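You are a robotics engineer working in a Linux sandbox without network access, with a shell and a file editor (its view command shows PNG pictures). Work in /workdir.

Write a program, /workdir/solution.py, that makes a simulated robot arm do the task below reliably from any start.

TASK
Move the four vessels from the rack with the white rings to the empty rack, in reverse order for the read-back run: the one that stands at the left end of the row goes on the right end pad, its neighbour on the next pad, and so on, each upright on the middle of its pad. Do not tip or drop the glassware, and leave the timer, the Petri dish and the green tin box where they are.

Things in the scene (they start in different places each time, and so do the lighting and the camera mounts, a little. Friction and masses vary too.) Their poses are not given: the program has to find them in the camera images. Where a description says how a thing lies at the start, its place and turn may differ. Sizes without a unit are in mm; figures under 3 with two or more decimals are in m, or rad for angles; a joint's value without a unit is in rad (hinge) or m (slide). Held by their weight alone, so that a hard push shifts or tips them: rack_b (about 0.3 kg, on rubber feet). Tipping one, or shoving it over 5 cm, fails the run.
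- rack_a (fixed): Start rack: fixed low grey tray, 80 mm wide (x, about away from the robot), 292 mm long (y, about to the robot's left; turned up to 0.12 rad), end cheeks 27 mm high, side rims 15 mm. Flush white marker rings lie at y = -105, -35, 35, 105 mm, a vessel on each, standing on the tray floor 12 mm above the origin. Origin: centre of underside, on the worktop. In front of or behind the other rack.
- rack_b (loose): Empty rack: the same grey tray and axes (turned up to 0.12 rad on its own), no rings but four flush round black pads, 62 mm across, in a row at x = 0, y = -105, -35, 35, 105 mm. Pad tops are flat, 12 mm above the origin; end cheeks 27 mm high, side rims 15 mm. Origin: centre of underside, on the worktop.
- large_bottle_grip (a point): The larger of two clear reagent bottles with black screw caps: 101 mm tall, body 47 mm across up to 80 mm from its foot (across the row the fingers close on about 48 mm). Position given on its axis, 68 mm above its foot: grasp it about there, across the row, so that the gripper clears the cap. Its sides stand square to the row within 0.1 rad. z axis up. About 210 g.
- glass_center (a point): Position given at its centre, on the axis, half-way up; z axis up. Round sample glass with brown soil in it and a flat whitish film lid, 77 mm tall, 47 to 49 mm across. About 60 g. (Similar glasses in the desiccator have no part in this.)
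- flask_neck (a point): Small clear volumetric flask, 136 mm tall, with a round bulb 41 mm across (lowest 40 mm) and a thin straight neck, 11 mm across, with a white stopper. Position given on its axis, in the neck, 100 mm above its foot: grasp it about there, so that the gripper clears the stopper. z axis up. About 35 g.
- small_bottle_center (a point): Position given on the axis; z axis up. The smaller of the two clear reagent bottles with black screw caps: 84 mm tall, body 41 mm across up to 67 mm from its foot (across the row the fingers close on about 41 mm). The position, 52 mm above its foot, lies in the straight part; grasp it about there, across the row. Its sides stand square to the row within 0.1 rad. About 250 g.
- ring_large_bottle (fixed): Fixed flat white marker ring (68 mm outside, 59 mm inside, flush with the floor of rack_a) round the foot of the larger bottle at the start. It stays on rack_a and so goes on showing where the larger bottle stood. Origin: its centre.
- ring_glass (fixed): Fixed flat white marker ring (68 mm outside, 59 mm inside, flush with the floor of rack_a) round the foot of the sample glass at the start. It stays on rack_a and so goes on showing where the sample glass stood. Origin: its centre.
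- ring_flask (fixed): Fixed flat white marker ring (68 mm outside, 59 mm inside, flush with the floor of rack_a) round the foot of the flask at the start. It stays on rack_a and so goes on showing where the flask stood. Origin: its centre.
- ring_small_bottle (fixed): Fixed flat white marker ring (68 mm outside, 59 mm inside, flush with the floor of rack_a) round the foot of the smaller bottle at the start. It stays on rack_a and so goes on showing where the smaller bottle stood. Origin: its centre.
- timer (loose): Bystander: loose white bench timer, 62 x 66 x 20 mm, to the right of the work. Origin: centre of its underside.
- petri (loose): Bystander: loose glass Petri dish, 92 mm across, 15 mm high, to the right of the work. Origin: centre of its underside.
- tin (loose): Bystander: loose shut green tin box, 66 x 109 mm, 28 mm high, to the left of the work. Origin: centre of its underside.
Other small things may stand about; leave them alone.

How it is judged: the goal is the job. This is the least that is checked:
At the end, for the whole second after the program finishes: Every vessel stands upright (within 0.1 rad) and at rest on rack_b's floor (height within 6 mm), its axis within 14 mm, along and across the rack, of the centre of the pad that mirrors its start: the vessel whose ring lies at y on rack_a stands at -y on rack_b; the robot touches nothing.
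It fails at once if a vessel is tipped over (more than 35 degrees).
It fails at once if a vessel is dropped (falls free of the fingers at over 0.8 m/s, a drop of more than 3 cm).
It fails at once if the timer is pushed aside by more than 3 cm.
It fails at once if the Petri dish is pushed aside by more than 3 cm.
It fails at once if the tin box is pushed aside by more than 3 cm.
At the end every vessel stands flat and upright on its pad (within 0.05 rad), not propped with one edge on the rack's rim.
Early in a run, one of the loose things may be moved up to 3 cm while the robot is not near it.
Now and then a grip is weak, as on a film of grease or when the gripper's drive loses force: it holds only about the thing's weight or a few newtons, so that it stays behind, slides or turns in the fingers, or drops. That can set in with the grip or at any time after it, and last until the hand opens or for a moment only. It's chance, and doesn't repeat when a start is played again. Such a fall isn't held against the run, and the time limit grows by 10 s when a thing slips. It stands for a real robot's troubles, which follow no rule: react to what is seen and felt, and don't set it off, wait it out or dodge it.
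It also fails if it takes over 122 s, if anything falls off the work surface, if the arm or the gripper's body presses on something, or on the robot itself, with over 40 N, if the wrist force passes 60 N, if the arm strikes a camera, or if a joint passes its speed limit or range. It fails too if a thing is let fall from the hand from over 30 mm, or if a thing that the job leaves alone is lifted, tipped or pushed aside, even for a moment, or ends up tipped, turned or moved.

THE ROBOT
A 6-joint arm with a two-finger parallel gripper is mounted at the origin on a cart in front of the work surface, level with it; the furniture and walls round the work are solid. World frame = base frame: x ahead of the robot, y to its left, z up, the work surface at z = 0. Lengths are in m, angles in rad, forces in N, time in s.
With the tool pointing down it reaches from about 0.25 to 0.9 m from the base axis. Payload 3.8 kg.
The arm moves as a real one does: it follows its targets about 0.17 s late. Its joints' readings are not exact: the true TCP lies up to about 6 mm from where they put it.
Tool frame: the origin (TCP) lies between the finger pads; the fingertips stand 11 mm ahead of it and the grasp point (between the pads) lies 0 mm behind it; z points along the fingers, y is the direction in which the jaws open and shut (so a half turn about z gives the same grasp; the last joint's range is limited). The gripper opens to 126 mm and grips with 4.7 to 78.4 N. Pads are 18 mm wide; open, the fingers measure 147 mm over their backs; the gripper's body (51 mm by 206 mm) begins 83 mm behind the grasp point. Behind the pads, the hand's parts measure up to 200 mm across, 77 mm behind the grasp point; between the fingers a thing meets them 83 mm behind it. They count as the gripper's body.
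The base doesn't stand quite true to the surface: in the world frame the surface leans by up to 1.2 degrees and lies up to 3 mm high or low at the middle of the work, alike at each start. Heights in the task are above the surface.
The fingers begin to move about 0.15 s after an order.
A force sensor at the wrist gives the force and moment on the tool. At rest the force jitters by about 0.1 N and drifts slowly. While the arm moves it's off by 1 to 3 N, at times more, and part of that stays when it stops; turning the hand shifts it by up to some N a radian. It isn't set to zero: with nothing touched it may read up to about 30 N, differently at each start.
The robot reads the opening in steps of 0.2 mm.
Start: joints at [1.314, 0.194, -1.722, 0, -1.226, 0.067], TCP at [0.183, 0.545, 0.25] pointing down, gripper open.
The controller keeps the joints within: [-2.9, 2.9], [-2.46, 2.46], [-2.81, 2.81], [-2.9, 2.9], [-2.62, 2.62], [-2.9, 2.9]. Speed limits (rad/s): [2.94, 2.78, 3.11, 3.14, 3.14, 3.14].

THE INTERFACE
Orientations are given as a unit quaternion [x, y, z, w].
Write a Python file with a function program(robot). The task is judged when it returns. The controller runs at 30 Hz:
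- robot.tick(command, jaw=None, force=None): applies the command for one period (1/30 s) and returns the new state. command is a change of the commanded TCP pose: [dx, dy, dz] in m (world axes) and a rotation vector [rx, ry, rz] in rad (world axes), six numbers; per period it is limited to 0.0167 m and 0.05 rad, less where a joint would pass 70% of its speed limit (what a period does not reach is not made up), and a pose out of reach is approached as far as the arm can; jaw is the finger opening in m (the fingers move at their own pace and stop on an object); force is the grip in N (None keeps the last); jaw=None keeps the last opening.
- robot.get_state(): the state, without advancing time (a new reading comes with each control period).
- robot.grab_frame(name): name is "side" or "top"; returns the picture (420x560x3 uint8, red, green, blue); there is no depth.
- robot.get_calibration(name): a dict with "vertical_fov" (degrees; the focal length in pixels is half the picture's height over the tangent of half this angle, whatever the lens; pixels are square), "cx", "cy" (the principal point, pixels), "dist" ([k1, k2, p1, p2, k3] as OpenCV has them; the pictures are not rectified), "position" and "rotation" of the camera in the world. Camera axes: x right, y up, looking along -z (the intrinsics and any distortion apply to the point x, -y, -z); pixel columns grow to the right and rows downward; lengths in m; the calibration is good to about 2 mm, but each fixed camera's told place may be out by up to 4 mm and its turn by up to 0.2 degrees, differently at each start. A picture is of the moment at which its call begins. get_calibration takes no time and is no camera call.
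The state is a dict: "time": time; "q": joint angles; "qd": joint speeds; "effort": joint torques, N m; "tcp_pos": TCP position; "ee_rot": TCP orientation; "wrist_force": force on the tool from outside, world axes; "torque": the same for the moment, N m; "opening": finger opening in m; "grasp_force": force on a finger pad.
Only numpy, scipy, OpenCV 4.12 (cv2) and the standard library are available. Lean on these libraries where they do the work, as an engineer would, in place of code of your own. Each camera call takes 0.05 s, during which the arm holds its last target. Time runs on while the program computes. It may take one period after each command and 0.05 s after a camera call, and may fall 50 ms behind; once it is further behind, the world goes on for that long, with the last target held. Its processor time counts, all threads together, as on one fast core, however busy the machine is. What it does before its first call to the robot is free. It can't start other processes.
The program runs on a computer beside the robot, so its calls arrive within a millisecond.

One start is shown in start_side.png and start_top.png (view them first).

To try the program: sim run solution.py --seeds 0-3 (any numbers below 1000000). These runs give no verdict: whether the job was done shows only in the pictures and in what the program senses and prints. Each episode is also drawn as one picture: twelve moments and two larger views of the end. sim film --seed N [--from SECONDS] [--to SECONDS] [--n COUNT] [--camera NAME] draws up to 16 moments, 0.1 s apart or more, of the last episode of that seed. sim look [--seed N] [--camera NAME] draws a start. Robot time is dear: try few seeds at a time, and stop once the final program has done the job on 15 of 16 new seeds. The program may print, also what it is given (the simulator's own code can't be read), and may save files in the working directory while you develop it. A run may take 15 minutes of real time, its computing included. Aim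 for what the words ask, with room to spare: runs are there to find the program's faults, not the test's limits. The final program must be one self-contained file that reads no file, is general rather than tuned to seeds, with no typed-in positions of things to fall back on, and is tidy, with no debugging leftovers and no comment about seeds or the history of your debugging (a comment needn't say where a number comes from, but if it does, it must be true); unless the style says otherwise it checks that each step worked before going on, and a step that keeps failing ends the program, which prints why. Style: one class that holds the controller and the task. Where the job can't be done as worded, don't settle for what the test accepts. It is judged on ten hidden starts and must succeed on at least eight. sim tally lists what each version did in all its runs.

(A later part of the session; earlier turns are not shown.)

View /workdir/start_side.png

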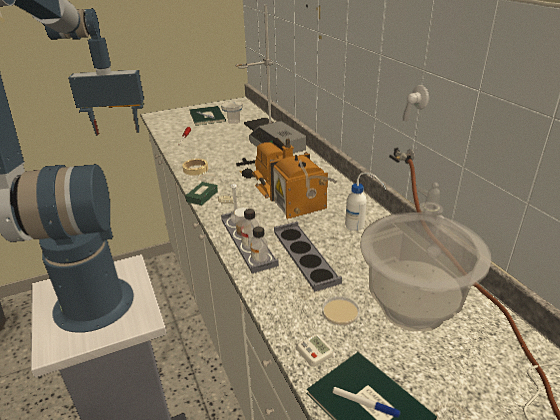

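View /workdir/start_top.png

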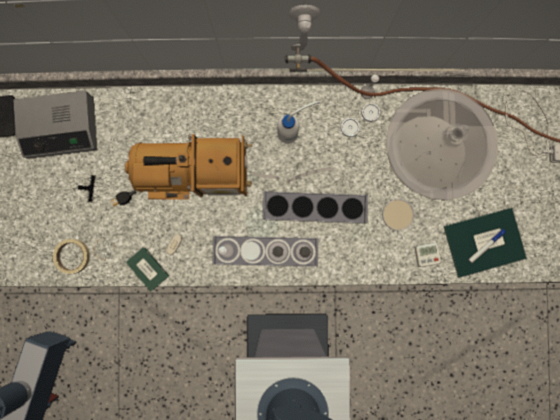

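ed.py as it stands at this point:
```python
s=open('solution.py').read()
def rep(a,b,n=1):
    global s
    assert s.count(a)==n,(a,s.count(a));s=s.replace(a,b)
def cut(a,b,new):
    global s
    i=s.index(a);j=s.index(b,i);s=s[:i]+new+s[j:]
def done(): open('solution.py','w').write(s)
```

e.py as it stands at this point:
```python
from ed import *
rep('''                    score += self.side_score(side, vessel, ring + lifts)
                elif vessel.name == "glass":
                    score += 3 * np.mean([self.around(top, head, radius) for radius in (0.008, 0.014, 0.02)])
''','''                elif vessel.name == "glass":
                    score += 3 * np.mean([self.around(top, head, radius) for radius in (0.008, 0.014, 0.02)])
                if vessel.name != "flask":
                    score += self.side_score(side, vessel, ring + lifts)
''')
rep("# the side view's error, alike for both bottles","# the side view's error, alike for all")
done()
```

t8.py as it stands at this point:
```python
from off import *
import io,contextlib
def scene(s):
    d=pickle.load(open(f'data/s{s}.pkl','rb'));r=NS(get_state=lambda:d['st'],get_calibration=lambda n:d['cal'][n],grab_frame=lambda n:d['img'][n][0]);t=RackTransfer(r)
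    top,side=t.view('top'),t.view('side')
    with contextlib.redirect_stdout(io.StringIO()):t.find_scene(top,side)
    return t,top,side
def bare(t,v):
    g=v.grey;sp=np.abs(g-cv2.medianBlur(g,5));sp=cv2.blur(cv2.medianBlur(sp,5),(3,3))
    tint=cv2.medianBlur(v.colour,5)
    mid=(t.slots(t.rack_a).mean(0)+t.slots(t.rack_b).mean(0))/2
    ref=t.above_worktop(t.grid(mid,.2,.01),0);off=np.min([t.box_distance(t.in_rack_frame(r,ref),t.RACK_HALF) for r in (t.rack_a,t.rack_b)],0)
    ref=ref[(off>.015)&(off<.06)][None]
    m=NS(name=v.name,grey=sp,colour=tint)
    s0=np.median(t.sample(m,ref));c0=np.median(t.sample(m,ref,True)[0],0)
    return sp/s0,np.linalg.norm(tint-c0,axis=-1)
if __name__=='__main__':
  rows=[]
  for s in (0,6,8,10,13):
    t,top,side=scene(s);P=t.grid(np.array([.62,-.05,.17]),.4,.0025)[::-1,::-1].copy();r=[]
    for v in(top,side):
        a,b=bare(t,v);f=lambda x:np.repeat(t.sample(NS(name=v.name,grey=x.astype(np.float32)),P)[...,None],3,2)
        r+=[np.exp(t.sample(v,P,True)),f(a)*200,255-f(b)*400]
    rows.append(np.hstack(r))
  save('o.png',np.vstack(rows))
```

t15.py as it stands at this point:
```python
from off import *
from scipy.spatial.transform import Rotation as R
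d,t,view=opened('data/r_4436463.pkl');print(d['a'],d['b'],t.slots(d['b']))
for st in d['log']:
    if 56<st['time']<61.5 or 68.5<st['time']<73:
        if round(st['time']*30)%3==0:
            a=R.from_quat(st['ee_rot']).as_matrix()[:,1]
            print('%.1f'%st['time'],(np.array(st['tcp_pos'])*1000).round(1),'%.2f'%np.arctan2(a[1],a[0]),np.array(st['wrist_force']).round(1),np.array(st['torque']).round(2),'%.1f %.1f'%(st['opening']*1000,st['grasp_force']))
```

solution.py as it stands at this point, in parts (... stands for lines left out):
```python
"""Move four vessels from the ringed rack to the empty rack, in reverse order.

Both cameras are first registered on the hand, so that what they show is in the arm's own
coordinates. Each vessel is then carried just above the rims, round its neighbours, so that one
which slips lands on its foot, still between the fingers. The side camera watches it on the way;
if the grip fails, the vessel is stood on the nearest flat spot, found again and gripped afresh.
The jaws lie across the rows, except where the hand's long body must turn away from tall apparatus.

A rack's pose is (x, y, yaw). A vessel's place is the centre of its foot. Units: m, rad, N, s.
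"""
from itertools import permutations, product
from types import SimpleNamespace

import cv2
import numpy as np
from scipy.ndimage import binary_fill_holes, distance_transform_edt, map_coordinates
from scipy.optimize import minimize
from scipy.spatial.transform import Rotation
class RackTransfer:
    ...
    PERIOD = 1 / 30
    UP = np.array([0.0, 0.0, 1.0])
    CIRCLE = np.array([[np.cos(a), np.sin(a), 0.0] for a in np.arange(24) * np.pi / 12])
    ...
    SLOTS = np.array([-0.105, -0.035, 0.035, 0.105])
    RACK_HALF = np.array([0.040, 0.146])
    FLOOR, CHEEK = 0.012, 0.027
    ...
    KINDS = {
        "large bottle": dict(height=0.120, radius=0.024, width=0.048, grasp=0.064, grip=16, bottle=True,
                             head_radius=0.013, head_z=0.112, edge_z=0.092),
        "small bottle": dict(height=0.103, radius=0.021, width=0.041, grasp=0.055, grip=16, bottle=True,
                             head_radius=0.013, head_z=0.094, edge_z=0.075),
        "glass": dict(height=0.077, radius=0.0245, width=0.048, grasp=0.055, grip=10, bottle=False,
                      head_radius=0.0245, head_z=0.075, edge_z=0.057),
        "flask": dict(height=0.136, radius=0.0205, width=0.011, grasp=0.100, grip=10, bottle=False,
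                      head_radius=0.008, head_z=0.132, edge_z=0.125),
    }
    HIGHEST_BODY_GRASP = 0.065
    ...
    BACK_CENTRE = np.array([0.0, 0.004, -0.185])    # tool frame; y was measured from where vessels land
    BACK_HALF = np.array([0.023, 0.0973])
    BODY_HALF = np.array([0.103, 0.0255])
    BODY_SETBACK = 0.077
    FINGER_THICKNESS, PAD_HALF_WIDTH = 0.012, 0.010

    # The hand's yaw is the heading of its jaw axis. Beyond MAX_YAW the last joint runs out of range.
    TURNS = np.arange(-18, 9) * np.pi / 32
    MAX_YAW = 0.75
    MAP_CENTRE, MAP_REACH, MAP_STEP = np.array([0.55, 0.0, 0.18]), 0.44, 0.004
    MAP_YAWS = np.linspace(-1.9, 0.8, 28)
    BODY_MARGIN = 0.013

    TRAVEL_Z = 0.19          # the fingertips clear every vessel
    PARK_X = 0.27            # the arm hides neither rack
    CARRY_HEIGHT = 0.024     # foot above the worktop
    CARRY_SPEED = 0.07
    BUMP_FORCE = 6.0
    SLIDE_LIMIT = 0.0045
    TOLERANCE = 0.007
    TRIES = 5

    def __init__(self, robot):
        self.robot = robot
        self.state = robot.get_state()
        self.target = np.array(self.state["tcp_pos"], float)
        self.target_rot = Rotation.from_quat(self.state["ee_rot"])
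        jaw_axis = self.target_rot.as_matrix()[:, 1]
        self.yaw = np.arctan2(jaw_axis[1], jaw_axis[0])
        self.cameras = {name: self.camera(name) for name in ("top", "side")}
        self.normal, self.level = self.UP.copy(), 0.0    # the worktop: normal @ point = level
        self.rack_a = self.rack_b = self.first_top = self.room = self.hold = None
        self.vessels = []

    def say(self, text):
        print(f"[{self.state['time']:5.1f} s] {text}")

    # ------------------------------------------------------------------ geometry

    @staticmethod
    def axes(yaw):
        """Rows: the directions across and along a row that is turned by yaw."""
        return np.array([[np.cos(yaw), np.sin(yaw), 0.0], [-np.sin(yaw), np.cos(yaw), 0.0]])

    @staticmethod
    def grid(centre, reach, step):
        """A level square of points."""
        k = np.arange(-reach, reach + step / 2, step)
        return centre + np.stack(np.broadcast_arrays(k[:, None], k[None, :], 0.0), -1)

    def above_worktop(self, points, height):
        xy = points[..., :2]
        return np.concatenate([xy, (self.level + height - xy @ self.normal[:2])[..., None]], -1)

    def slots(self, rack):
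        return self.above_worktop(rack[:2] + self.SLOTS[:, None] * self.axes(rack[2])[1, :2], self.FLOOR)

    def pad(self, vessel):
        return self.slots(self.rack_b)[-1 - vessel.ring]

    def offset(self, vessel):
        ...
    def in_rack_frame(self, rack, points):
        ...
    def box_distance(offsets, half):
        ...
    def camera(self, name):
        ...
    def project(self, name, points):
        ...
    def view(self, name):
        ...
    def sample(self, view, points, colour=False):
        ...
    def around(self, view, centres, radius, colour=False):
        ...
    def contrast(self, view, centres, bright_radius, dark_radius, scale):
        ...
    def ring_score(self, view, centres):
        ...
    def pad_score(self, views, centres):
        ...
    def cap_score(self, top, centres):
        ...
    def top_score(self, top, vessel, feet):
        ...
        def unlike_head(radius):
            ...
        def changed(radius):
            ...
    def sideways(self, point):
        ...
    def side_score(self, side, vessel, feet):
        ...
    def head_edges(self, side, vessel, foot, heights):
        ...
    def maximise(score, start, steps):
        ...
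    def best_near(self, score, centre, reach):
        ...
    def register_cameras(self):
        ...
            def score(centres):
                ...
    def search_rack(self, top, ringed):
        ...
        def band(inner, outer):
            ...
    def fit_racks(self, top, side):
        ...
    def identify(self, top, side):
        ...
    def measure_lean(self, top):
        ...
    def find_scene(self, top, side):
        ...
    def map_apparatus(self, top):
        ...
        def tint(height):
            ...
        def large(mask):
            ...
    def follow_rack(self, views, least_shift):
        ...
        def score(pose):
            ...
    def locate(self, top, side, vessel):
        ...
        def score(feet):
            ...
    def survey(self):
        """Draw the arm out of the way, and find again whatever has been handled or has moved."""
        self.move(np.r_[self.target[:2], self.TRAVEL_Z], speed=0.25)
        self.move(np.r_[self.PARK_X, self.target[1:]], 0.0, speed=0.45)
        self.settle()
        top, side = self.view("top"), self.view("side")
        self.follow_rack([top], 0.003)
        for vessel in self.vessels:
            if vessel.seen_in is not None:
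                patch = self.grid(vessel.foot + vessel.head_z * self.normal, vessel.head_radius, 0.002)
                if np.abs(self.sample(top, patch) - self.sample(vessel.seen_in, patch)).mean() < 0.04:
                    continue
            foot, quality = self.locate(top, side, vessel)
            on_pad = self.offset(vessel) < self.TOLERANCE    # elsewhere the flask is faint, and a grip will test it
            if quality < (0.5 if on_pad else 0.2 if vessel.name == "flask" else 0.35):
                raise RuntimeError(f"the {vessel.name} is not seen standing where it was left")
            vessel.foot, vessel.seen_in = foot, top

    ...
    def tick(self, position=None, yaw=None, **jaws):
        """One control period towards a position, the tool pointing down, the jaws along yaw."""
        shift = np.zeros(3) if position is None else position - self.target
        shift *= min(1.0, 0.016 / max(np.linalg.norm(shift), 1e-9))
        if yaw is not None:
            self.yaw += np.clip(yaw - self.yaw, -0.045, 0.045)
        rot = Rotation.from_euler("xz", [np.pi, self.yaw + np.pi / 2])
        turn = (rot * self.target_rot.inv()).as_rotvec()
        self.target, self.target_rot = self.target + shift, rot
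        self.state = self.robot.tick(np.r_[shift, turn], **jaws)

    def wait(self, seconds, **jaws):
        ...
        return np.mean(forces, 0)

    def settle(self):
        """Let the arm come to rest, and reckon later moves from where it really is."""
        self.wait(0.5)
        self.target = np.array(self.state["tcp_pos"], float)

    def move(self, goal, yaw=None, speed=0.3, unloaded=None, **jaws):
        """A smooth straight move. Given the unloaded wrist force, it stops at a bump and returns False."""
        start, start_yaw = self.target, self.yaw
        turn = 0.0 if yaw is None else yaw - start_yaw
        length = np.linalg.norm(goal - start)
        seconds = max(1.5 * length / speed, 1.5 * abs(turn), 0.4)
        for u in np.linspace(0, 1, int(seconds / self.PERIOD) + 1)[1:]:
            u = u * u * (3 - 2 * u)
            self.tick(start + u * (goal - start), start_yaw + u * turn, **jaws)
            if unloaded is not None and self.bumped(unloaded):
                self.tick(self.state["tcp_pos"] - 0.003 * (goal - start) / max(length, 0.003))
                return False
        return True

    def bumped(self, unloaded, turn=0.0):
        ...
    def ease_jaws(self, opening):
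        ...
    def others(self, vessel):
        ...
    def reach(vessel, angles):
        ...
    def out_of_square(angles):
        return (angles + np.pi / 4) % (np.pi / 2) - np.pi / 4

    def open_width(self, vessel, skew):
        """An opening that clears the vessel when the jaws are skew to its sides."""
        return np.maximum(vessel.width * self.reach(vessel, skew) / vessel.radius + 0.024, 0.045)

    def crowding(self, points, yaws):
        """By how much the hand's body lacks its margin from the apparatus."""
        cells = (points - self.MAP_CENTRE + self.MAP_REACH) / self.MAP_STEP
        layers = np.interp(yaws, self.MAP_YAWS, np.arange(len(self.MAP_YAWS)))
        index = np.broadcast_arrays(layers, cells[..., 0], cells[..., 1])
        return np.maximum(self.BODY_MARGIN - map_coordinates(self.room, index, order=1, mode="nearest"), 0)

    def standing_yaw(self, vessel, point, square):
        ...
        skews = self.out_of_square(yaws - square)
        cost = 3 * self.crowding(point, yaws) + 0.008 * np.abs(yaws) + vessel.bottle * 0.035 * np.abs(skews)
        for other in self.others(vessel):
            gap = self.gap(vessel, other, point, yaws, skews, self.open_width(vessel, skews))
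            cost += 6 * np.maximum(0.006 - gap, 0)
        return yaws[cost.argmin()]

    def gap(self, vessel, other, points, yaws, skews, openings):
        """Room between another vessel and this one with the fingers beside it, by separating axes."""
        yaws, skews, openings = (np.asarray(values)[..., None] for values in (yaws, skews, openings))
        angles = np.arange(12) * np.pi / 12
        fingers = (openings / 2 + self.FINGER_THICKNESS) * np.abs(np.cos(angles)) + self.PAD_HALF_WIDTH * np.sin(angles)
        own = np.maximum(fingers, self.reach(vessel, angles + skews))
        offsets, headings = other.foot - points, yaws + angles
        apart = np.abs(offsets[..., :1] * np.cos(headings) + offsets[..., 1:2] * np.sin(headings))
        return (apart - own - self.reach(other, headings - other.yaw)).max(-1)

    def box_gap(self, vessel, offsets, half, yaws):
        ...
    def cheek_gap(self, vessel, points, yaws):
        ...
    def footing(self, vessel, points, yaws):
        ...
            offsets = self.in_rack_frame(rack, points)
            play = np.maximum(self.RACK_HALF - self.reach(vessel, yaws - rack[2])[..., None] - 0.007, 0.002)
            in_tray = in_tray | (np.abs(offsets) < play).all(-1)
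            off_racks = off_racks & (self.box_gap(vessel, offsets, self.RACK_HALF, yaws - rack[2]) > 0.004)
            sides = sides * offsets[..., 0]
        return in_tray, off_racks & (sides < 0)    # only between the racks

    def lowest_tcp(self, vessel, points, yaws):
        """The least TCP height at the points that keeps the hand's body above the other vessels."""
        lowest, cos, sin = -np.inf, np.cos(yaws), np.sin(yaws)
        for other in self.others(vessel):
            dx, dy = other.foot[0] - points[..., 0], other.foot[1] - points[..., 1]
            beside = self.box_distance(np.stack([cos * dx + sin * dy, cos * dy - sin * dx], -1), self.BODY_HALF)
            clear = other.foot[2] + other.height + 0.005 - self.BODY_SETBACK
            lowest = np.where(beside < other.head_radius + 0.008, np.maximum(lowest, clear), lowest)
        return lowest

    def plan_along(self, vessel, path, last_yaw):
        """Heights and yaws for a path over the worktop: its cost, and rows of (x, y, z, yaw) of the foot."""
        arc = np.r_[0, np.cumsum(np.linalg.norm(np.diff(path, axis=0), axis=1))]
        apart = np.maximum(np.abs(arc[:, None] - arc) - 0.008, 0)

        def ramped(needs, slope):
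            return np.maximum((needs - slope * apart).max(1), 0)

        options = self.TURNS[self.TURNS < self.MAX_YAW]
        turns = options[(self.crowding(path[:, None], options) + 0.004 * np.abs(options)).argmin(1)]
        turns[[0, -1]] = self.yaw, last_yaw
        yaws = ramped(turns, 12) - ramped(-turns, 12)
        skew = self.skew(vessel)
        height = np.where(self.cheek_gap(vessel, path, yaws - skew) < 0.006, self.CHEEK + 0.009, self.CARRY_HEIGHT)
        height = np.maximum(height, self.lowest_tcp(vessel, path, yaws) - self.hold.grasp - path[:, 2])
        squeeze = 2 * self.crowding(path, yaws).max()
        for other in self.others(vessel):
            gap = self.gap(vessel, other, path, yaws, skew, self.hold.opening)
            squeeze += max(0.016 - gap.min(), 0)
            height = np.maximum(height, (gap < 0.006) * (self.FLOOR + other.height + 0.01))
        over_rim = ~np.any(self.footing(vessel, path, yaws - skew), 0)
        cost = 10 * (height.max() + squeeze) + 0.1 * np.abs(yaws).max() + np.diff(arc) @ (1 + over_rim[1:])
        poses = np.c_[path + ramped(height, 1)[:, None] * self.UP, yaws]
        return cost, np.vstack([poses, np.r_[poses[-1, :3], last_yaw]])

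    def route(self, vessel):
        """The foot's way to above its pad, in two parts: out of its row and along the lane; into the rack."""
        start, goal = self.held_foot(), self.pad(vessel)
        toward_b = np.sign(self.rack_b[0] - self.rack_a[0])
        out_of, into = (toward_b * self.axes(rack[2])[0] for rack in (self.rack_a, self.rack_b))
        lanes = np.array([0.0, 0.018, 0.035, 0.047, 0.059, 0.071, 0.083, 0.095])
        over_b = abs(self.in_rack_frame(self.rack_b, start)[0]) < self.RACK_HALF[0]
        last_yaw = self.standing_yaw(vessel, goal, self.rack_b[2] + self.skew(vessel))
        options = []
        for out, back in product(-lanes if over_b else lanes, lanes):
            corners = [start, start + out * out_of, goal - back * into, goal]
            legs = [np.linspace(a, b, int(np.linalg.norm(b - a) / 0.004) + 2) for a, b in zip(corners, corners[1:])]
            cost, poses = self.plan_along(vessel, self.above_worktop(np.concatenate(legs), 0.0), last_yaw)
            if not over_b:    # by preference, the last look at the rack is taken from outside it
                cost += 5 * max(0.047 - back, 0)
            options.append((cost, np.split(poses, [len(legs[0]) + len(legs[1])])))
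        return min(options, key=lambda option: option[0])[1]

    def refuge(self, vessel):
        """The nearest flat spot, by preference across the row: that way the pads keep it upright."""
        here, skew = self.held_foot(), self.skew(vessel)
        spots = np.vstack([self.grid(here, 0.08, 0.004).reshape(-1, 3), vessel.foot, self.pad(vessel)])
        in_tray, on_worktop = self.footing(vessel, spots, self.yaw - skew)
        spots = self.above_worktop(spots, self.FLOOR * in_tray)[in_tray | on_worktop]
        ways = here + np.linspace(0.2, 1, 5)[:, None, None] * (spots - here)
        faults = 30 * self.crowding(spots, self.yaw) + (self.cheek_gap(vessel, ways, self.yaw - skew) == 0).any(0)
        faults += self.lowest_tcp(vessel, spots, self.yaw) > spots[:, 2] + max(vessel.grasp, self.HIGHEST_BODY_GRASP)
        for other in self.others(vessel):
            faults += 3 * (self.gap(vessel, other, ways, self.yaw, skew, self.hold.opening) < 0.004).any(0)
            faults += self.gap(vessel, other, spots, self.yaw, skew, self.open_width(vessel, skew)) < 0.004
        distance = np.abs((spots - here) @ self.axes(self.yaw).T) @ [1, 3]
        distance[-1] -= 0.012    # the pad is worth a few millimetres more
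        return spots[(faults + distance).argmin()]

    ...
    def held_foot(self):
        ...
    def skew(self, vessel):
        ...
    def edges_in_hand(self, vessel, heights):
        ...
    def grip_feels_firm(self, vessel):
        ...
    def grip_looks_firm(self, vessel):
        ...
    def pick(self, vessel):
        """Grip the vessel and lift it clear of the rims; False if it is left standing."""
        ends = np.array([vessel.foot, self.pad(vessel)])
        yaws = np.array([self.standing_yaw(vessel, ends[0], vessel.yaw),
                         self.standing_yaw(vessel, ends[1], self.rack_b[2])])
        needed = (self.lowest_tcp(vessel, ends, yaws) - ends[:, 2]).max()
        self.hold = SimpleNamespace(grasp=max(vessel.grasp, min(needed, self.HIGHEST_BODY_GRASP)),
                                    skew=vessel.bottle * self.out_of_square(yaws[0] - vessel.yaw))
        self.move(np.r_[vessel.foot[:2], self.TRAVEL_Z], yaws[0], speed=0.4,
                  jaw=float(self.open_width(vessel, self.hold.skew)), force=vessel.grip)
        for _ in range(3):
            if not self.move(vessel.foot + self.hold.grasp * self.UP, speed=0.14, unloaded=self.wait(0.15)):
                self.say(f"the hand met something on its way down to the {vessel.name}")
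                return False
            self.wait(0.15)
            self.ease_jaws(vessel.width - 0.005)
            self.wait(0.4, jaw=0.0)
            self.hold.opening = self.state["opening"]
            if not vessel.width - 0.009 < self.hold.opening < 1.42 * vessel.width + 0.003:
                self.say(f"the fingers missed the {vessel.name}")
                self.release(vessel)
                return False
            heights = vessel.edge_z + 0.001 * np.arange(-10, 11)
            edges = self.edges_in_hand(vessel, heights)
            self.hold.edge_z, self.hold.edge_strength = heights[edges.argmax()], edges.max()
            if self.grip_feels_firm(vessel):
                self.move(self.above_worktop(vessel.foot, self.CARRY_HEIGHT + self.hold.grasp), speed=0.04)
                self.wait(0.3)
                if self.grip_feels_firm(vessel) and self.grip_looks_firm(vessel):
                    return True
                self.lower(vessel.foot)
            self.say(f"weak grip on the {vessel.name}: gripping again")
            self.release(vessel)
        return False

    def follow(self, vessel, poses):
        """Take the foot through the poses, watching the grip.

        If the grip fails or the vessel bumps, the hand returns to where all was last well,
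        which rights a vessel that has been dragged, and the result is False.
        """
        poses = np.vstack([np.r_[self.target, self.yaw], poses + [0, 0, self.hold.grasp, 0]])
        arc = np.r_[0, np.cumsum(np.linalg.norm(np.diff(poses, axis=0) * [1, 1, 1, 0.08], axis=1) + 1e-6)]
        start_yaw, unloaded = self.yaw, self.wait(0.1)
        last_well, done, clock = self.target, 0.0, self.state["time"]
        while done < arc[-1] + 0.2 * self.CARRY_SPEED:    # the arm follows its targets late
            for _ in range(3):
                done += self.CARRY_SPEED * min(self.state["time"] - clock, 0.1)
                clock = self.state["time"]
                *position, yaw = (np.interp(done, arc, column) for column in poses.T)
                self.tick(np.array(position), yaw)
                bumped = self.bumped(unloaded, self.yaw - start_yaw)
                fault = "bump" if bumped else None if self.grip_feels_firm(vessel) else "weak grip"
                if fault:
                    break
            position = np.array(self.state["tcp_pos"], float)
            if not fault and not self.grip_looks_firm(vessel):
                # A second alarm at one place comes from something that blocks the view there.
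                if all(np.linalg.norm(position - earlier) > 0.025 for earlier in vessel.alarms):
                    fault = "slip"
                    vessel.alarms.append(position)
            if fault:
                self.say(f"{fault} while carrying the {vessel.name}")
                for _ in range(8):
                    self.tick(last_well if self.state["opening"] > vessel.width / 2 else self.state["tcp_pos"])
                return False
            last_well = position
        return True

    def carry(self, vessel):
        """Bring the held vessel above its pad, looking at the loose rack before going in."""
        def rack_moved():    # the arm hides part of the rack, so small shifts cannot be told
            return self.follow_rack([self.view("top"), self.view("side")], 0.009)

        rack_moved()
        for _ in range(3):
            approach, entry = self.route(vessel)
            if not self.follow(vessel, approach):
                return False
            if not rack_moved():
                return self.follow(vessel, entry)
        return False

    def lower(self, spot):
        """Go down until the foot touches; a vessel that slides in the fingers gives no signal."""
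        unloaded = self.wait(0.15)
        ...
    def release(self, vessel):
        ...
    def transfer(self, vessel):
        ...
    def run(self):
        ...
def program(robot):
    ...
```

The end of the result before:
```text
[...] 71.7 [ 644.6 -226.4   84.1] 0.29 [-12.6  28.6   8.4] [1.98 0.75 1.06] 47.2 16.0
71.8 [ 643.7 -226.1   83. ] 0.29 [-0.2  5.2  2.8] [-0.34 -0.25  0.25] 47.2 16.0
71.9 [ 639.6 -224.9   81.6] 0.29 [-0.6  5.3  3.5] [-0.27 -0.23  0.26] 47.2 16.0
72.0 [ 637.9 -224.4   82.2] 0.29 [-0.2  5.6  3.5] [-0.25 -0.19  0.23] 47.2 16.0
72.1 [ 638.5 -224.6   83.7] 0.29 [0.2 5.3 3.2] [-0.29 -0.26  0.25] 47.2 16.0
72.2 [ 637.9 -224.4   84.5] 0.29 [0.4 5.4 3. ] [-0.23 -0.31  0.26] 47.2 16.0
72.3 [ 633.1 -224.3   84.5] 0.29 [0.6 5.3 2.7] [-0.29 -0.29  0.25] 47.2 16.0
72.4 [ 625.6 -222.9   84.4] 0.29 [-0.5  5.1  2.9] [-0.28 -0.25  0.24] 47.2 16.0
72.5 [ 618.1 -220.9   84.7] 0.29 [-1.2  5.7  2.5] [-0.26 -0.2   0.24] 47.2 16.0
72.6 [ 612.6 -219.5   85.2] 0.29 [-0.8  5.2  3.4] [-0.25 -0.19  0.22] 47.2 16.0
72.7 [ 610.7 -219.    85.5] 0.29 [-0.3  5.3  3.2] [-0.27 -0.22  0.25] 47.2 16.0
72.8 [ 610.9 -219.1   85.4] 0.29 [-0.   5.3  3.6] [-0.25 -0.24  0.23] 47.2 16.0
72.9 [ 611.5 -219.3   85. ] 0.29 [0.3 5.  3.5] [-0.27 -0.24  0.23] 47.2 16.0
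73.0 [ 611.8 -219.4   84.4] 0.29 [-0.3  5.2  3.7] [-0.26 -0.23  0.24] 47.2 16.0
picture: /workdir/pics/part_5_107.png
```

```bash
cd /workdir && cp solution.py before2.py && cat > e.py <<'E'
from ed import *
rep("The jaws lie across the rows, except where the hand's long body must turn away from tall apparatus.",
    "The jaws lie across the rows, except where the hand's long body must turn or lean away from tall\napparatus. It leans about the jaw axis, from before it grips, so the vessel stays upright.")
rep('''    MAX_YAW = 0.75
''','''    MAX_YAW = 0.75
    TILTS = np.linspace(-0.36, 0.36, 7)
''')
rep("    BODY_MARGIN = 0.013\n","")
rep('''        self.yaw = np.arctan2(jaw_axis[1], jaw_axis[0])
''','''        self.yaw, self.tilt = np.arctan2(jaw_axis[1], jaw_axis[0]), 0.0
        self.margin = 0.013    # between the hand's body and the apparatus; it grows after a bump
''')
rep('''    @staticmethod
    def grid(centre''','''    @staticmethod
    def rising(yaws, tilt):
        """The hand's axis from the TCP backwards, per unit of height."""
        return np.stack(np.broadcast_arrays(-np.tan(tilt) * np.sin(yaws), np.tan(tilt) * np.cos(yaws), 1.0), -1)

    def drawn_back(self, point, yaw, tilt):
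        """Where the hand's axis through the point reaches travelling height."""
        return point + (self.TRAVEL_Z - point[2]) * self.rising(yaw, tilt)

    @staticmethod
    def grid(centre''')
rep("self.move(np.r_[self.target[:2], self.TRAVEL_Z], speed=0.25)","self.move(self.drawn_back(self.target, self.yaw, self.tilt), speed=0.25)")
rep("self.target[1:]], 0.0, speed=0.45)","self.target[1:]], 0.0, 0.0, speed=0.45)")
rep('''"""One control period towards a position, the tool pointing down, the jaws along yaw."""''','''"""One control period towards a position, the jaws level and along yaw."""''')
rep('''Rotation.from_euler("xz", [np.pi, self.yaw + np.pi / 2])''','''Rotation.from_euler("xyz", [np.pi, self.tilt, self.yaw + np.pi / 2])''')
rep("def move(self, goal, yaw=None, speed","def move(self, goal, yaw=None, tilt=None, speed")
rep('''        start, start_yaw = self.target, self.yaw
        turn = 0.0 if yaw is None else yaw - start_yaw
''','''        start, start_yaw, start_tilt = self.target, self.yaw, self.tilt
        turn = 0.0 if yaw is None else yaw - start_yaw
        lean = 0.0 if tilt is None else tilt - start_tilt
''')
rep("1.5 * abs(turn), 0.4)","1.5 * np.hypot(turn, lean), 0.4)")
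rep('''            self.tick(start + u * (goal - start), start_yaw''','''            self.tilt = start_tilt + u * lean
            self.tick(start + u * (goal - start), start_yaw''')
cut("    def crowding(self","    def gap(self",'''    def crowding(self, points, yaws, tilt):
        """By how much the hand's body lacks its margin from the apparatus."""
        layers = np.interp(yaws, self.MAP_YAWS, np.arange(len(self.MAP_YAWS)))
        room = np.inf
        for height in (self.BODY_SETBACK, 0.14):    # its underside, and about the top of the apparatus
            cells = (points + height * self.rising(yaws, tilt) - self.MAP_CENTRE + self.MAP_REACH) / self.MAP_STEP
            index = np.broadcast_arrays(layers, cells[..., 0], cells[..., 1])
            room = np.minimum(room, map_coordinates(self.room, index, order=1, mode="nearest"))
        return np.maximum(self.margin - room, 0)

    def stance(self, vessel, point, square, tilt):
        """The hand's best yaw for gripping or letting go at a point, and its cost.

        It needs room for the body and the open fingers. A bottle should besides be met, and set
        down, square: at the yaw given, or a quarter turn from it.
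        """
        yaws = np.minimum(self.out_of_square(square) + self.TURNS, self.MAX_YAW)
        skews = self.out_of_square(yaws - square)
        cost = 3 * self.crowding(point, yaws, tilt) + 0.008 * np.abs(yaws) + vessel.bottle * 0.035 * np.abs(skews)
        cost += 6 * np.maximum(self.lowest_tcp(vessel, point, yaws, tilt) - point[2] - self.highest_grasp(vessel), 0)
        for other in self.others(vessel):
            gap = self.gap(vessel, other, point, yaws, skews, self.open_width(vessel, skews))
            cost += 6 * np.maximum(0.006 - gap, 0)
        return yaws[cost.argmin()], cost.min()

    def highest_grasp(self, vessel):
        return max(vessel.grasp, self.HIGHEST_BODY_GRASP)

    def plan_grasp(self, vessel):
        """How to hold the vessel, so that the hand fits both where it stands and at its pad.

        If no one tilt suits both, the hold is marked as a relay: it is changed half-way.
        """
        ends, squares = np.array([vessel.foot, self.pad(vessel)]), (vessel.yaw, self.rack_b[2])
        yaws, costs = np.array([[self.stance(vessel, end, square, tilt) for end, square in zip(ends, squares)]
                                for tilt in self.TILTS]).transpose(2, 0, 1)
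        costs += 0.03 * np.abs(self.TILTS)[:, None]
        regret = costs - costs.min(0)
        relay = regret.sum(1).min() > 0.025
        best = (regret @ [1, not relay]).argmin()
        needed = (self.lowest_tcp(vessel, ends, yaws[best], self.TILTS[best]) - ends[:, 2]).max()
        return SimpleNamespace(yaw=yaws[best, 0], tilt=self.TILTS[best], relay=relay,
                               grasp=np.clip(needed, vessel.grasp, self.highest_grasp(vessel)),
                               skew=vessel.bottle * self.out_of_square(yaws[best, 0] - vessel.yaw))

''')
cut("    def lowest_tcp(self","    def plan_along(",'''    def lowest_tcp(self, vessel, points, yaws, tilt):
        """The least TCP height at the points that keeps the hand's body above the other vessels."""
        lowest, cos, sin = -np.inf, np.cos(yaws), np.sin(yaws)
        for other in self.others(vessel):
            dx, dy = other.foot[0] - points[..., 0], other.foot[1] - points[..., 1]
            offsets = np.stack([cos * dx + sin * dy, cos * dy - sin * dx], -1)
            beside = self.box_distance(offsets - [0, self.BODY_SETBACK * np.tan(tilt)], self.BODY_HALF)
            clear = other.foot[2] + other.height + 0.005 - self.BODY_SETBACK + np.tan(tilt) * offsets[..., 1]
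            lowest = np.where(beside < other.head_radius + 0.008, np.maximum(lowest, clear), lowest)
        return lowest

''')
rep("self.crowding(path[:, None], options)","self.crowding(path[:, None], options, self.tilt)")
rep("self.lowest_tcp(vessel, path, yaws)","self.lowest_tcp(vessel, path, yaws, self.tilt)")
rep("self.crowding(path, yaws)","self.crowding(path, yaws, self.tilt)")
rep("last_yaw = self.standing_yaw(vessel, goal, self.rack_b[2] + self.skew(vessel))","last_yaw, _ = self.stance(vessel, goal, self.rack_b[2] + self.skew(vessel), self.tilt)")
rep('''        faults = 30 * self.crowding(spots, self.yaw) + (self.cheek_gap(vessel, ways, self.yaw - skew) == 0).any(0)
        faults += self.lowest_tcp(vessel, spots, self.yaw) > spots[:, 2] + max(vessel.grasp, self.HIGHEST_BODY_GRASP)
''','''        faults = 30 * self.crowding(spots, self.yaw, self.tilt)
        faults += (self.cheek_gap(vessel, ways, self.yaw - skew) == 0).any(0)
        faults += self.lowest_tcp(vessel, spots, self.yaw, self.tilt) > spots[:, 2] + self.highest_grasp(vessel)
''')
cut("        ends = np.array([vessel.foot, self.pad(vessel)])\n        yaws = np.array([self.standing","                self.say(f\"the hand met",'''        self.hold = hold = self.plan_grasp(vessel)
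        grasp_point = vessel.foot + hold.grasp * self.UP
        self.move(self.drawn_back(grasp_point, hold.yaw, hold.tilt), hold.yaw, hold.tilt, speed=0.4,
                  jaw=float(self.open_width(vessel, hold.skew)), force=vessel.grip)
        for _ in range(3):
            if not self.move(grasp_point, speed=0.14, unloaded=self.wait(0.15)):
                self.margin += self.MARGIN_STEP
''')
rep('''    BUMP_FORCE = 6.0
''','''    BUMP_FORCE = 6.0
    MARGIN_STEP = 0.006
''')
rep('''                self.say(f"{fault} while carrying the {vessel.name}")
''','''                self.say(f"{fault} while carrying the {vessel.name}")
                self.margin += self.MARGIN_STEP * bumped
''')
rep('''        rack_moved()
        for _ in range(3):
''','''        rack_moved()
        if self.hold.relay:
            self.say(f"the {vessel.name} needs another grip for its pad: standing it down half-way")
            self.follow(vessel, np.array_split(self.route(vessel)[0], 2)[0])
            return False
        for _ in range(3):
''')
rep("self.hold.opening = self.state[\"opening\"]\n            if not vessel.width - 0.009 < self.hold.opening","hold.opening = self.state[\"opening\"]\n            if not vessel.width - 0.009 < hold.opening")
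rep("            self.hold.edge_z, self.hold.edge_strength = heights","            hold.edge_z, hold.edge_strength = heights")
rep("self.CARRY_HEIGHT + self.hold.grasp), speed=0.04","self.CARRY_HEIGHT + hold.grasp), speed=0.04")
done()
E
python3 e.py && cat > t9.py <<'E'
from t8 import *
import sys
def true_room(p,tilt):
    u,v=np.meshgrid(np.linspace(-.103,.103,52),np.linspace(-.0255,.0255,9));out=[]
    for x,y,z,a in p:
      for h in (.077,.13):
        V=v+h*np.tan(tilt)
        X=x+u*np.cos(a)-V*np.sin(a);Y=y+u*np.sin(a)+V*np.cos(a)
        out.append(min(np.hypot(X-.716,Y+.379).min()-.140,np.hypot(np.maximum(.598-X,0),np.maximum(.107-Y,0)).min(),np.hypot(X-.787,Y-.007).min()-.003))
    return np.min(out,0)*1000
ims=[];rng=np.random.default_rng(int(sys.argv[1]) if sys.argv[1:] else 0)
for s in [*range(16),102,104,107]:
    t,top,side=scene(s);t0=time.time();t.map_apparatus(top);t1=time.time()-t0
    if sys.argv[1:]:
        while 1:
            a=rng.uniform(0,6.28);b=t.rack_b+[.028*np.cos(a),.028*np.sin(a),0]
            if abs(b[0]-t.rack_a[0])>.105:break
        t.rack_b=b
    elif s==107:t.rack_b=opened('data/r_4436463.pkl')[0]['b']
    elif s in(0,6,10,15):t.rack_b=t.rack_b+[.03,0,0]
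    elif s%2 and s<99: t.rack_b=t.rack_b+([.02,.02,0] if t.rack_b[0]<t.rack_a[0] else [0,-.03,0])
    o=''
    for v in t.vessels:
      for k in range(4):
        h=t.hold=t.plan_grasp(v);t.yaw,t.tilt=h.yaw,h.tilt;sk=h.skew;op=h.opening=v.width*t.reach(v,sk)/v.radius;t.state=dict(t.state,opening=op)
        t.target=v.foot+[0,0,h.grasp+.012];t0=time.time();R=t.route(v);c=np.vstack(R);t2=time.time()-t0
        if h.relay:c=np.array_split(R[0],2)[0]
        g=min(t.gap(v,x,c[:,:3],c[:,3],t.skew(v),op).min() for x in t.others(v));v.yaw=c[-1,3]-t.skew(v)
        o+=' |%s%s t%+.1f %5.2f>%5.2f sk%4.1f h%3.0f g%2.0f r%2.0f'%('*' if h.relay else ' ',v.name[0],h.tilt,t.yaw-t.rack_a[2],c[-1,3]-t.rack_b[2],v.bottle*t.out_of_square(v.yaw-t.rack_b[2]),(c[:,:3]@t.normal-t.level).max()*1000,g*1000,true_room(np.vstack([c,np.r_[v.foot,t.yaw]]),h.tilt).clip(-9,99))
        if h.relay:
            t.target=c[-1,:3]+[0,0,h.grasp];t.yaw=c[-1,3];v.foot=t.refuge(v)
        else:v.foot=t.pad(v);break
    print('%3d'%s,o.replace('t+0.0','     '),'%.2f'%t2)
E
python3 t9.py; python3 t9.py 1; python3 t9.py 2
```

```text
  0  | f       -0.00> 0.00 sk 0.0 h 24 g25 r28 | g       -0.00> 0.00 sk 0.0 h 24 g25 r42 | s       -0.00> 0.00 sk 0.0 h 24 g21 r15 | l       -0.00> 0.00 sk 0.0 h 24 g 7 r14 0.25
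  1  | g       -0.10>-0.00 sk 0.0 h 36 g19 r35 | l        0.00>-0.00 sk 0.0 h 36 g21 r39 | s        0.00>-0.00 sk 0.0 h 36 g17 r26 | f       -0.10>-0.00 sk 0.0 h 24 g28 r26 0.13
  2  | f        0.10> 0.10 sk 0.0 h 24 g20 r60 | l        0.00>-0.00 sk 0.0 h 24 g18 r81 | s        0.00>-0.00 sk 0.0 h 24 g19 r78 | g        0.00> 0.10 sk 0.0 h 36 g22 r13 0.19
  3  | l       -0.00>-0.00 sk 0.0 h 24 g15 r32 | s       -0.00>-0.00 sk 0.0 h 24 g21 r99 | g       -0.00> 0.10 sk 0.0 h 24 g22 r96 | f       -0.00> 0.10 sk 0.0 h 24 g24 r42 0.18
  4  | f       -0.10> 0.10 sk 0.0 h 24 g22 r39 | l        0.00>-0.00 sk 0.0 h 24 g20 r87 | s        0.00>-0.00 sk 0.0 h 24 g18 r76 | g       -0.10> 0.10 sk 0.0 h 24 g10 r18 0.19
  5  | f        0.29> 0.10 sk 0.0 h 24 g28 r19 | s       -0.00> 0.00 sk 0.0 h 24 g19 r24 | g        0.10> 0.10 sk 0.0 h 24 g18 r94 | l       -0.00> 0.00 sk 0.0 h 24 g21 r79 0.28
  6  | l       -0.00> 0.10 sk 0.1 h 24 g21 r18 | g       -0.00>-0.29 sk-0.0 h 24 g19 r25 | s       -0.00> 0.00 sk 0.0 h 24 g23 r66 | f       -0.00> 0.00 sk 0.0 h 24 g27 r29 0.19
  7  | g        0.10>-0.10 sk-0.0 h 36 g21 r18 | s       -0.00> 0.00 sk 0.0 h 36 g21 r30 | l       -0.00> 0.00 sk 0.0 h 24 g 8 r65 | f        0.10>-0.10 sk-0.0 h 24 g22 r74 0.23
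  8  | l       -0.00> 0.00 sk 0.0 h 24 g15 r97 | g       -0.10> 0.00 sk 0.0 h 24 g19 r99 | f       -0.10> 0.00 sk 0.0 h 36 g25 r61 | s       -0.00> 0.29 sk 0.3 h 36 g23 r24 0.22
  9  | l       -0.00>-0.00 sk 0.0 h 36 g18 r22 | f       -0.10>-0.10 sk-0.0 h 24 g20 r98 | s       -0.00>-0.00 sk 0.0 h 24 g24 r51 | g       -0.10>-0.10 sk-0.0 h 24 g16 r52 0.16
 10  | s        0.00>-0.00 sk 0.0 h 24 g24 r22 | g        0.10>-0.20 sk-0.0 h 24 g19 r20 | l        0.00>-0.00 sk 0.0 h 24 g22 r62 | f        0.10>-0.10 sk-0.0 h 24 g23 r51 0.18
 11  | s t-0.1  0.00>-0.00 sk 0.0 h 24 g17 r56 | l        0.00>-0.00 sk 0.0 h 24 g21 r82 | f        0.10> 0.10 sk 0.0 h 24 g20 r57 | g       -0.29> 0.29 sk 0.0 h 36 g25 r18 0.17
 12  | l        0.00>-1.57 sk 0.0 h 36 g19 r17 | g        0.10>-0.29 sk-0.0 h 24 g17 r15 | f        0.00> 0.10 sk 0.0 h 24 g25 r21 | s        0.20> 0.20 sk 0.0 h 24 g26 r20 0.16
 13  | l        0.00>-1.57 sk 0.0 h 24 g20 r 9 | g        0.10>-0.49 sk-0.0 h 24 g13 r 9 | f       -0.10> 0.10 sk 0.0 h 24 g21 r21 | s        0.20> 0.20 sk 0.0 h 24 g26 r22 0.15
 14  | l        0.00> 0.00 sk 0.0 h 24 g22 r 9 | f       -0.10>-0.10 sk-0.0 h 24 g22 r62 | g       -0.10>-0.10 sk-0.0 h 24 g22 r79 | s        0.00> 0.00 sk 0.0 h 24 g20 r25 0.17
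 15  | f        0.10> 0.10 sk 0.0 h 24 g19 r21 | l       -0.00>-0.20 sk-0.2 h 24 g24 r12 | s       -0.00>-0.00 sk 0.0 h 24 g19 r13 | g        0.69>-0.00 sk 0.0 h 24 g23 r 7 0.21
102  | l        0.00> 0.00 sk 0.0 h 24 g16 r40 | g        0.10> 0.00 sk 0.0 h 24 g19 r44 | s       -1.57> 0.00 sk 0.0 h 36 g17 r35 | f       -1.18> 0.00 sk 0.0 h 36 g28 r13 0.21
104  | g        0.10> 0.20 sk 0.0 h 24 g17 r21 | l       -0.00>-0.10 sk-0.1 h 24 g21 r25 | f       -0.29>-0.00 sk 0.0 h 24 g23 r22 | s       -1.57>-0.00 sk 0.0 h 24 g24 r37 0.32
107  | f       -0.10>-0.39 sk-0.0 h 24 g22 r28 | s        0.00>-0.00 sk 0.0 h 24 g24 r53 | g       -0.29>-0.10 sk-0.0 h 24 g17 r16 | l t+0.2 -1.57>-0.10 sk-0.1 h 36 g20 r 8 0.22
  0  | f       -0.00> 0.00 sk 0.0 h 24 g18 r57 | g       -0.00> 0.00 sk 0.0 h 24 g25 r48 | s       -0.00> 0.00 sk 0.0 h 36 g23 r33 | l       -0.00> 0.00 sk 0.0 h 36 g22 r24 0.20
  1  | g       -0.10>-0.00 sk 0.0 h 36 g15 r24 | l        0.00>-0.00 sk 0.0 h 36 g19 r26 | s        0.00>-0.00 sk 0.0 h 24 g13 r35 | f       -0.10>-0.00 sk 0.0 h 24 g28 r26 0.15
  2  | f        0.10> 0.10 sk 0.0 h 24 g23 r47 | l        0.00>-0.00 sk 0.0 h 24 g23 r88 | s        0.00>-0.00 sk 0.0 h 24 g20 r53 | g        0.00> 0.59 sk 0.0 h 24 g11 r13 0.19
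  3  | l       -0.00>-0.00 sk 0.0 h 24 g19 r42 | s       -0.00>-0.00 sk 0.0 h 24 g22 r99 | g       -0.00> 0.10 sk 0.0 h 24 g22 r96 | f       -0.00> 0.10 sk 0.0 h 24 g25 r42 0.17
  4  | f       -0.10> 0.10 sk 0.0 h 24 g20 r48 | l        0.00>-0.00 sk 0.0 h 24 g23 r99 | s        0.00>-0.00 sk 0.0 h 24 g13 r78 | g       -0.10> 0.10 sk 0.0 h 36 g22 r41 0.19
  5  | f        0.29> 0.10 sk 0.0 h 24 g26 r18 | s       -0.00> 0.00 sk 0.0 h 24 g16 r39 | g        0.10> 0.10 sk 0.0 h 24 g18 r99 | l       -0.00> 0.00 sk 0.0 h 24 g21 r79 0.17
  6  | l       -0.00> 0.29 sk 0.3 h 36 g21 r19 | g       -0.00> 0.00 sk 0.0 h 24 g15 r33 | s       -0.00> 0.00 sk 0.0 h 24 g23 r80 | f       -0.00> 0.00 sk 0.0 h 24 g27 r25 0.27
  7  | g        0.10>-0.10 sk-0.0 h 24 g 8 r18 | s       -0.00> 0.00 sk 0.0 h 24 g20 r23 | l       -0.00> 0.00 sk 0.0 h 24 g17 r97 | f        0.10>-0.10 sk-0.0 h 24 g22 r74 0.16
  8  | l       -0.00> 0.00 sk 0.0 h 24 g15 r73 | g       -0.10> 0.00 sk 0.0 h 24 g20 r99 | f       -0.10> 0.00 sk 0.0 h 36 g25 r74 | s       -0.00> 0.00 sk 0.0 h 36 g28 r24 0.22
  9  | l       -0.00>-0.00 sk 0.0 h 24 g15 r29 | f       -0.10>-0.10 sk-0.0 h 24 g19 r98 | s       -0.00>-0.00 sk 0.0 h 24 g24 r51 | g       -0.10>-0.10 sk-0.0 h 24 g13 r17 0.21
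 10  | s t-0.1  0.00>-0.10 sk-0.1 h 24 g24 r13 | g        0.10>-0.10 sk-0.0 h 24 g18 r58 | l        0.00>-0.00 sk 0.0 h 24 g22 r65 | f        0.10>-0.10 sk-0.0 h 24 g23 r79 0.20
 11  | s        0.00>-0.00 sk 0.0 h 24 g15 r22 | l        0.00>-0.00 sk 0.0 h 24 g16 r43 | f        0.10> 0.10 sk 0.0 h 24 g22 r57 | g       -0.29> 0.10 sk 0.0 h 24 g19 r18 0.19
 12  | l        0.00> 0.00 sk 0.0 h 36 g19 r18 | g        0.10> 0.10 sk 0.0 h 24 g18 r14 | f        0.00> 0.10 sk 0.0 h 24 g25 r21 | s        0.20> 0.20 sk 0.0 h 24 g26 r20 0.15
 13  | l        0.00>-1.57 sk 0.0 h 24 g20 r12 | g        0.10>-0.49 sk-0.0 h 24 g11 r10 | f       -0.10> 0.10 sk 0.0 h 24 g21 r21 | s        0.20> 0.20 sk 0.0 h 24 g26 r18 0.17
 14  | l        0.00> 0.00 sk 0.0 h 24 g24 r16 | f       -0.10>-0.10 sk-0.0 h 24 g22 r34 | g       -0.10>-0.10 sk-0.0 h 24 g22 r79 | s        0.00> 0.00 sk 0.0 h 24 g23 r25 0.15
 15  | f        0.10>-0.00 sk 0.0 h 24 g19 r33 | l       -0.00>-0.00 sk 0.0 h 24 g24 r21 | s       -0.00>-0.00 sk 0.0 h 24 g18 r14 | g        0.69>-0.00 sk 0.0 h 24 g23 r 8 0.34
102  | l        0.00> 0.00 sk 0.0 h 24 g17 r33 | g        0.10> 0.00 sk 0.0 h 24 g18 r44 | s       -1.57> 0.00 sk 0.0 h 36 g15 r35 | f       -1.18> 0.00 sk 0.0 h 36 g28 r13 0.33
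104  | g        0.10>-0.00 sk 0.0 h 24 g16 r35 | l       -0.00>-0.00 sk 0.0 h 24 g21 r37 | f       -0.29>-0.00 sk 0.0 h 24 g21 r22 | s       -1.57>-0.00 sk 0.0 h 24 g20 r42 0.24
107  | f       -0.10> 0.39 sk 0.0 h 24 g19 r-2 | s        0.00> 0.00 sk 0.0 h 24 g24 r29 | g       -0.29>-0.10 sk-0.0 h 24 g19 r16 | l       -1.57>-0.10 sk-0.1 h 24 g15 r 5 0.22
  0  | f       -0.00> 0.00 sk 0.0 h 24 g22 r27 | g       -0.00> 0.00 sk 0.0 h 24 g25 r46 | s       -0.00> 0.00 sk 0.0 h 24 g19 r17 | l       -0.00> 0.00 sk 0.0 h 36 g22 r18 0.21
  1  | g       -0.10>-0.00 sk 0.0 h 36 g14 r22 | l        0.00>-0.00 sk 0.0 h 36 g18 r23 | s        0.00>-0.00 sk 0.0 h 24 g12 r33 | f       -0.10>-0.00 sk 0.0 h 24 g28 r26 0.13
  2  | f        0.10> 0.10 sk 0.0 h 24 g23 r49 | l        0.00>-0.00 sk 0.0 h 24 g23 r90 | s        0.00>-0.00 sk 0.0 h 24 g19 r52 | g        0.00> 0.59 sk 0.0 h 24 g11 r13 0.19
  3  | l       -0.00>-0.00 sk 0.0 h 24 g14 r37 | s       -0.00>-0.00 sk 0.0 h 24 g15 r99 | g       -0.00> 0.10 sk 0.0 h 24 g22 r96 | f       -0.00> 0.10 sk 0.0 h 24 g23 r42 0.16
  4  | f       -0.10> 0.10 sk 0.0 h 24 g22 r56 | l        0.00>-0.00 sk 0.0 h 24 g23 r99 | s        0.00>-0.00 sk 0.0 h 24 g13 r78 | g       -0.10> 0.10 sk 0.0 h 36 g22 r32 0.21
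  5  | f        0.29> 0.10 sk 0.0 h 24 g28 r14 | s       -0.00> 0.00 sk 0.0 h 24 g23 r65 | g        0.10> 0.10 sk 0.0 h 24 g18 r99 | l       -0.00> 0.00 sk 0.0 h 24 g21 r79 0.16
  6  | l t-0.1 -0.00> 0.00 sk 0.0 h 24 g21 r 9 | g       -0.00> 0.49 sk 0.0 h 24 g19 r 6 | s       -0.00> 0.00 sk 0.0 h 24 g23 r46 | f       -0.00> 0.00 sk 0.0 h 24 g27 r29 0.22
  7  | g        0.10>-0.10 sk-0.0 h 36 g22 r18 | s       -0.00> 0.00 sk 0.0 h 36 g19 r21 | l       -0.00> 0.00 sk 0.0 h 24 g16 r59 | f        0.10>-0.10 sk-0.0 h 24 g22 r74 0.16
  8  | l       -0.00> 0.00 sk 0.0 h 24 g17 r99 | g       -0.10> 0.00 sk 0.0 h 36 g20 r99 | f       -0.10> 0.00 sk 0.0 h 36 g25 r45 | s       -0.00>-1.57 sk 0.0 h 36 g16 r-9 0.24
  9  | l       -0.00>-0.00 sk 0.0 h 24 g24 r29 | f       -0.10>-0.10 sk-0.0 h 24 g17 r98 | s       -0.00>-0.00 sk 0.0 h 24 g24 r51 | g       -0.10>-0.10 sk-0.0 h 24 g21 r43 0.20
 10  | s t-0.1  0.00>-0.00 sk 0.0 h 24 g24 r 9 | g        0.10>-0.10 sk-0.0 h 24 g16 r33 | l        0.00>-0.00 sk 0.0 h 24 g22 r48 | f        0.10>-0.10 sk-0.0 h 24 g23 r74 0.20
 11  | s        0.00>-0.00 sk 0.0 h 24 g11 r31 | l        0.00>-0.00 sk 0.0 h 24 g21 r46 | f        0.10> 0.10 sk 0.0 h 24 g22 r57 | g       -0.29> 0.10 sk 0.0 h 24 g19 r18 0.40
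 12  | l        0.00> 0.00 sk 0.0 h 36 g19 r15 | g        0.10> 0.10 sk 0.0 h 24 g19 r13 | f        0.00> 0.10 sk 0.0 h 24 g25 r21 | s        0.20> 0.20 sk 0.0 h 24 g26 r20 0.29
 13  | l        0.00>-0.00 sk 0.0 h 36 g20 r10 | g        0.10> 0.10 sk 0.0 h 24 g18 r 8 | f       -0.10> 0.10 sk 0.0 h 24 g25 r21 | s        0.20> 0.20 sk 0.0 h 24 g26 r18 0.15
 14  | l        0.00> 0.00 sk 0.0 h 24 g15 r18 | f       -0.10>-0.10 sk-0.0 h 24 g22 r36 | g       -0.10>-0.10 sk-0.0 h 24 g22 r79 | s        0.00> 0.00 sk 0.0 h 24 g21 r25 0.29
 15  | f t-0.1  0.10>-0.00 sk 0.0 h 24 g20 r12 | l       -0.00>-0.00 sk 0.0 h 24 g24 r17 | s       -0.00>-0.00 sk 0.0 h 24 g18 r14 | g        0.69>-0.00 sk 0.0 h 24 g23 r 8 0.36
102  | l        0.00> 0.00 sk 0.0 h 24 g18 r19 | g        0.10> 0.00 sk 0.0 h 24 g21 r44 | s       -1.57> 0.00 sk 0.0 h 36 g17 r34 | f t+0.1 -1.47> 0.00 sk 0.0 h 36 g28 r14 0.36
104  | g        0.10> 0.49 sk 0.0 h 24 g18 r 2 | l       -0.00>-0.00 sk 0.0 h 24 g21 r41 | f       -0.29>-0.00 sk 0.0 h 24 g23 r22 | s       -1.57>-0.00 sk 0.0 h 24 g23 r13 0.21
107  | f       -0.10>-0.10 sk-0.0 h 24 g21 r30 | s        0.00> 0.00 sk 0.0 h 24 g24 r25 | g       -0.29>-0.10 sk-0.0 h 24 g17 r16 | l       -1.57> 0.00 sk 0.0 h 36 g21 r32 0.23
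```

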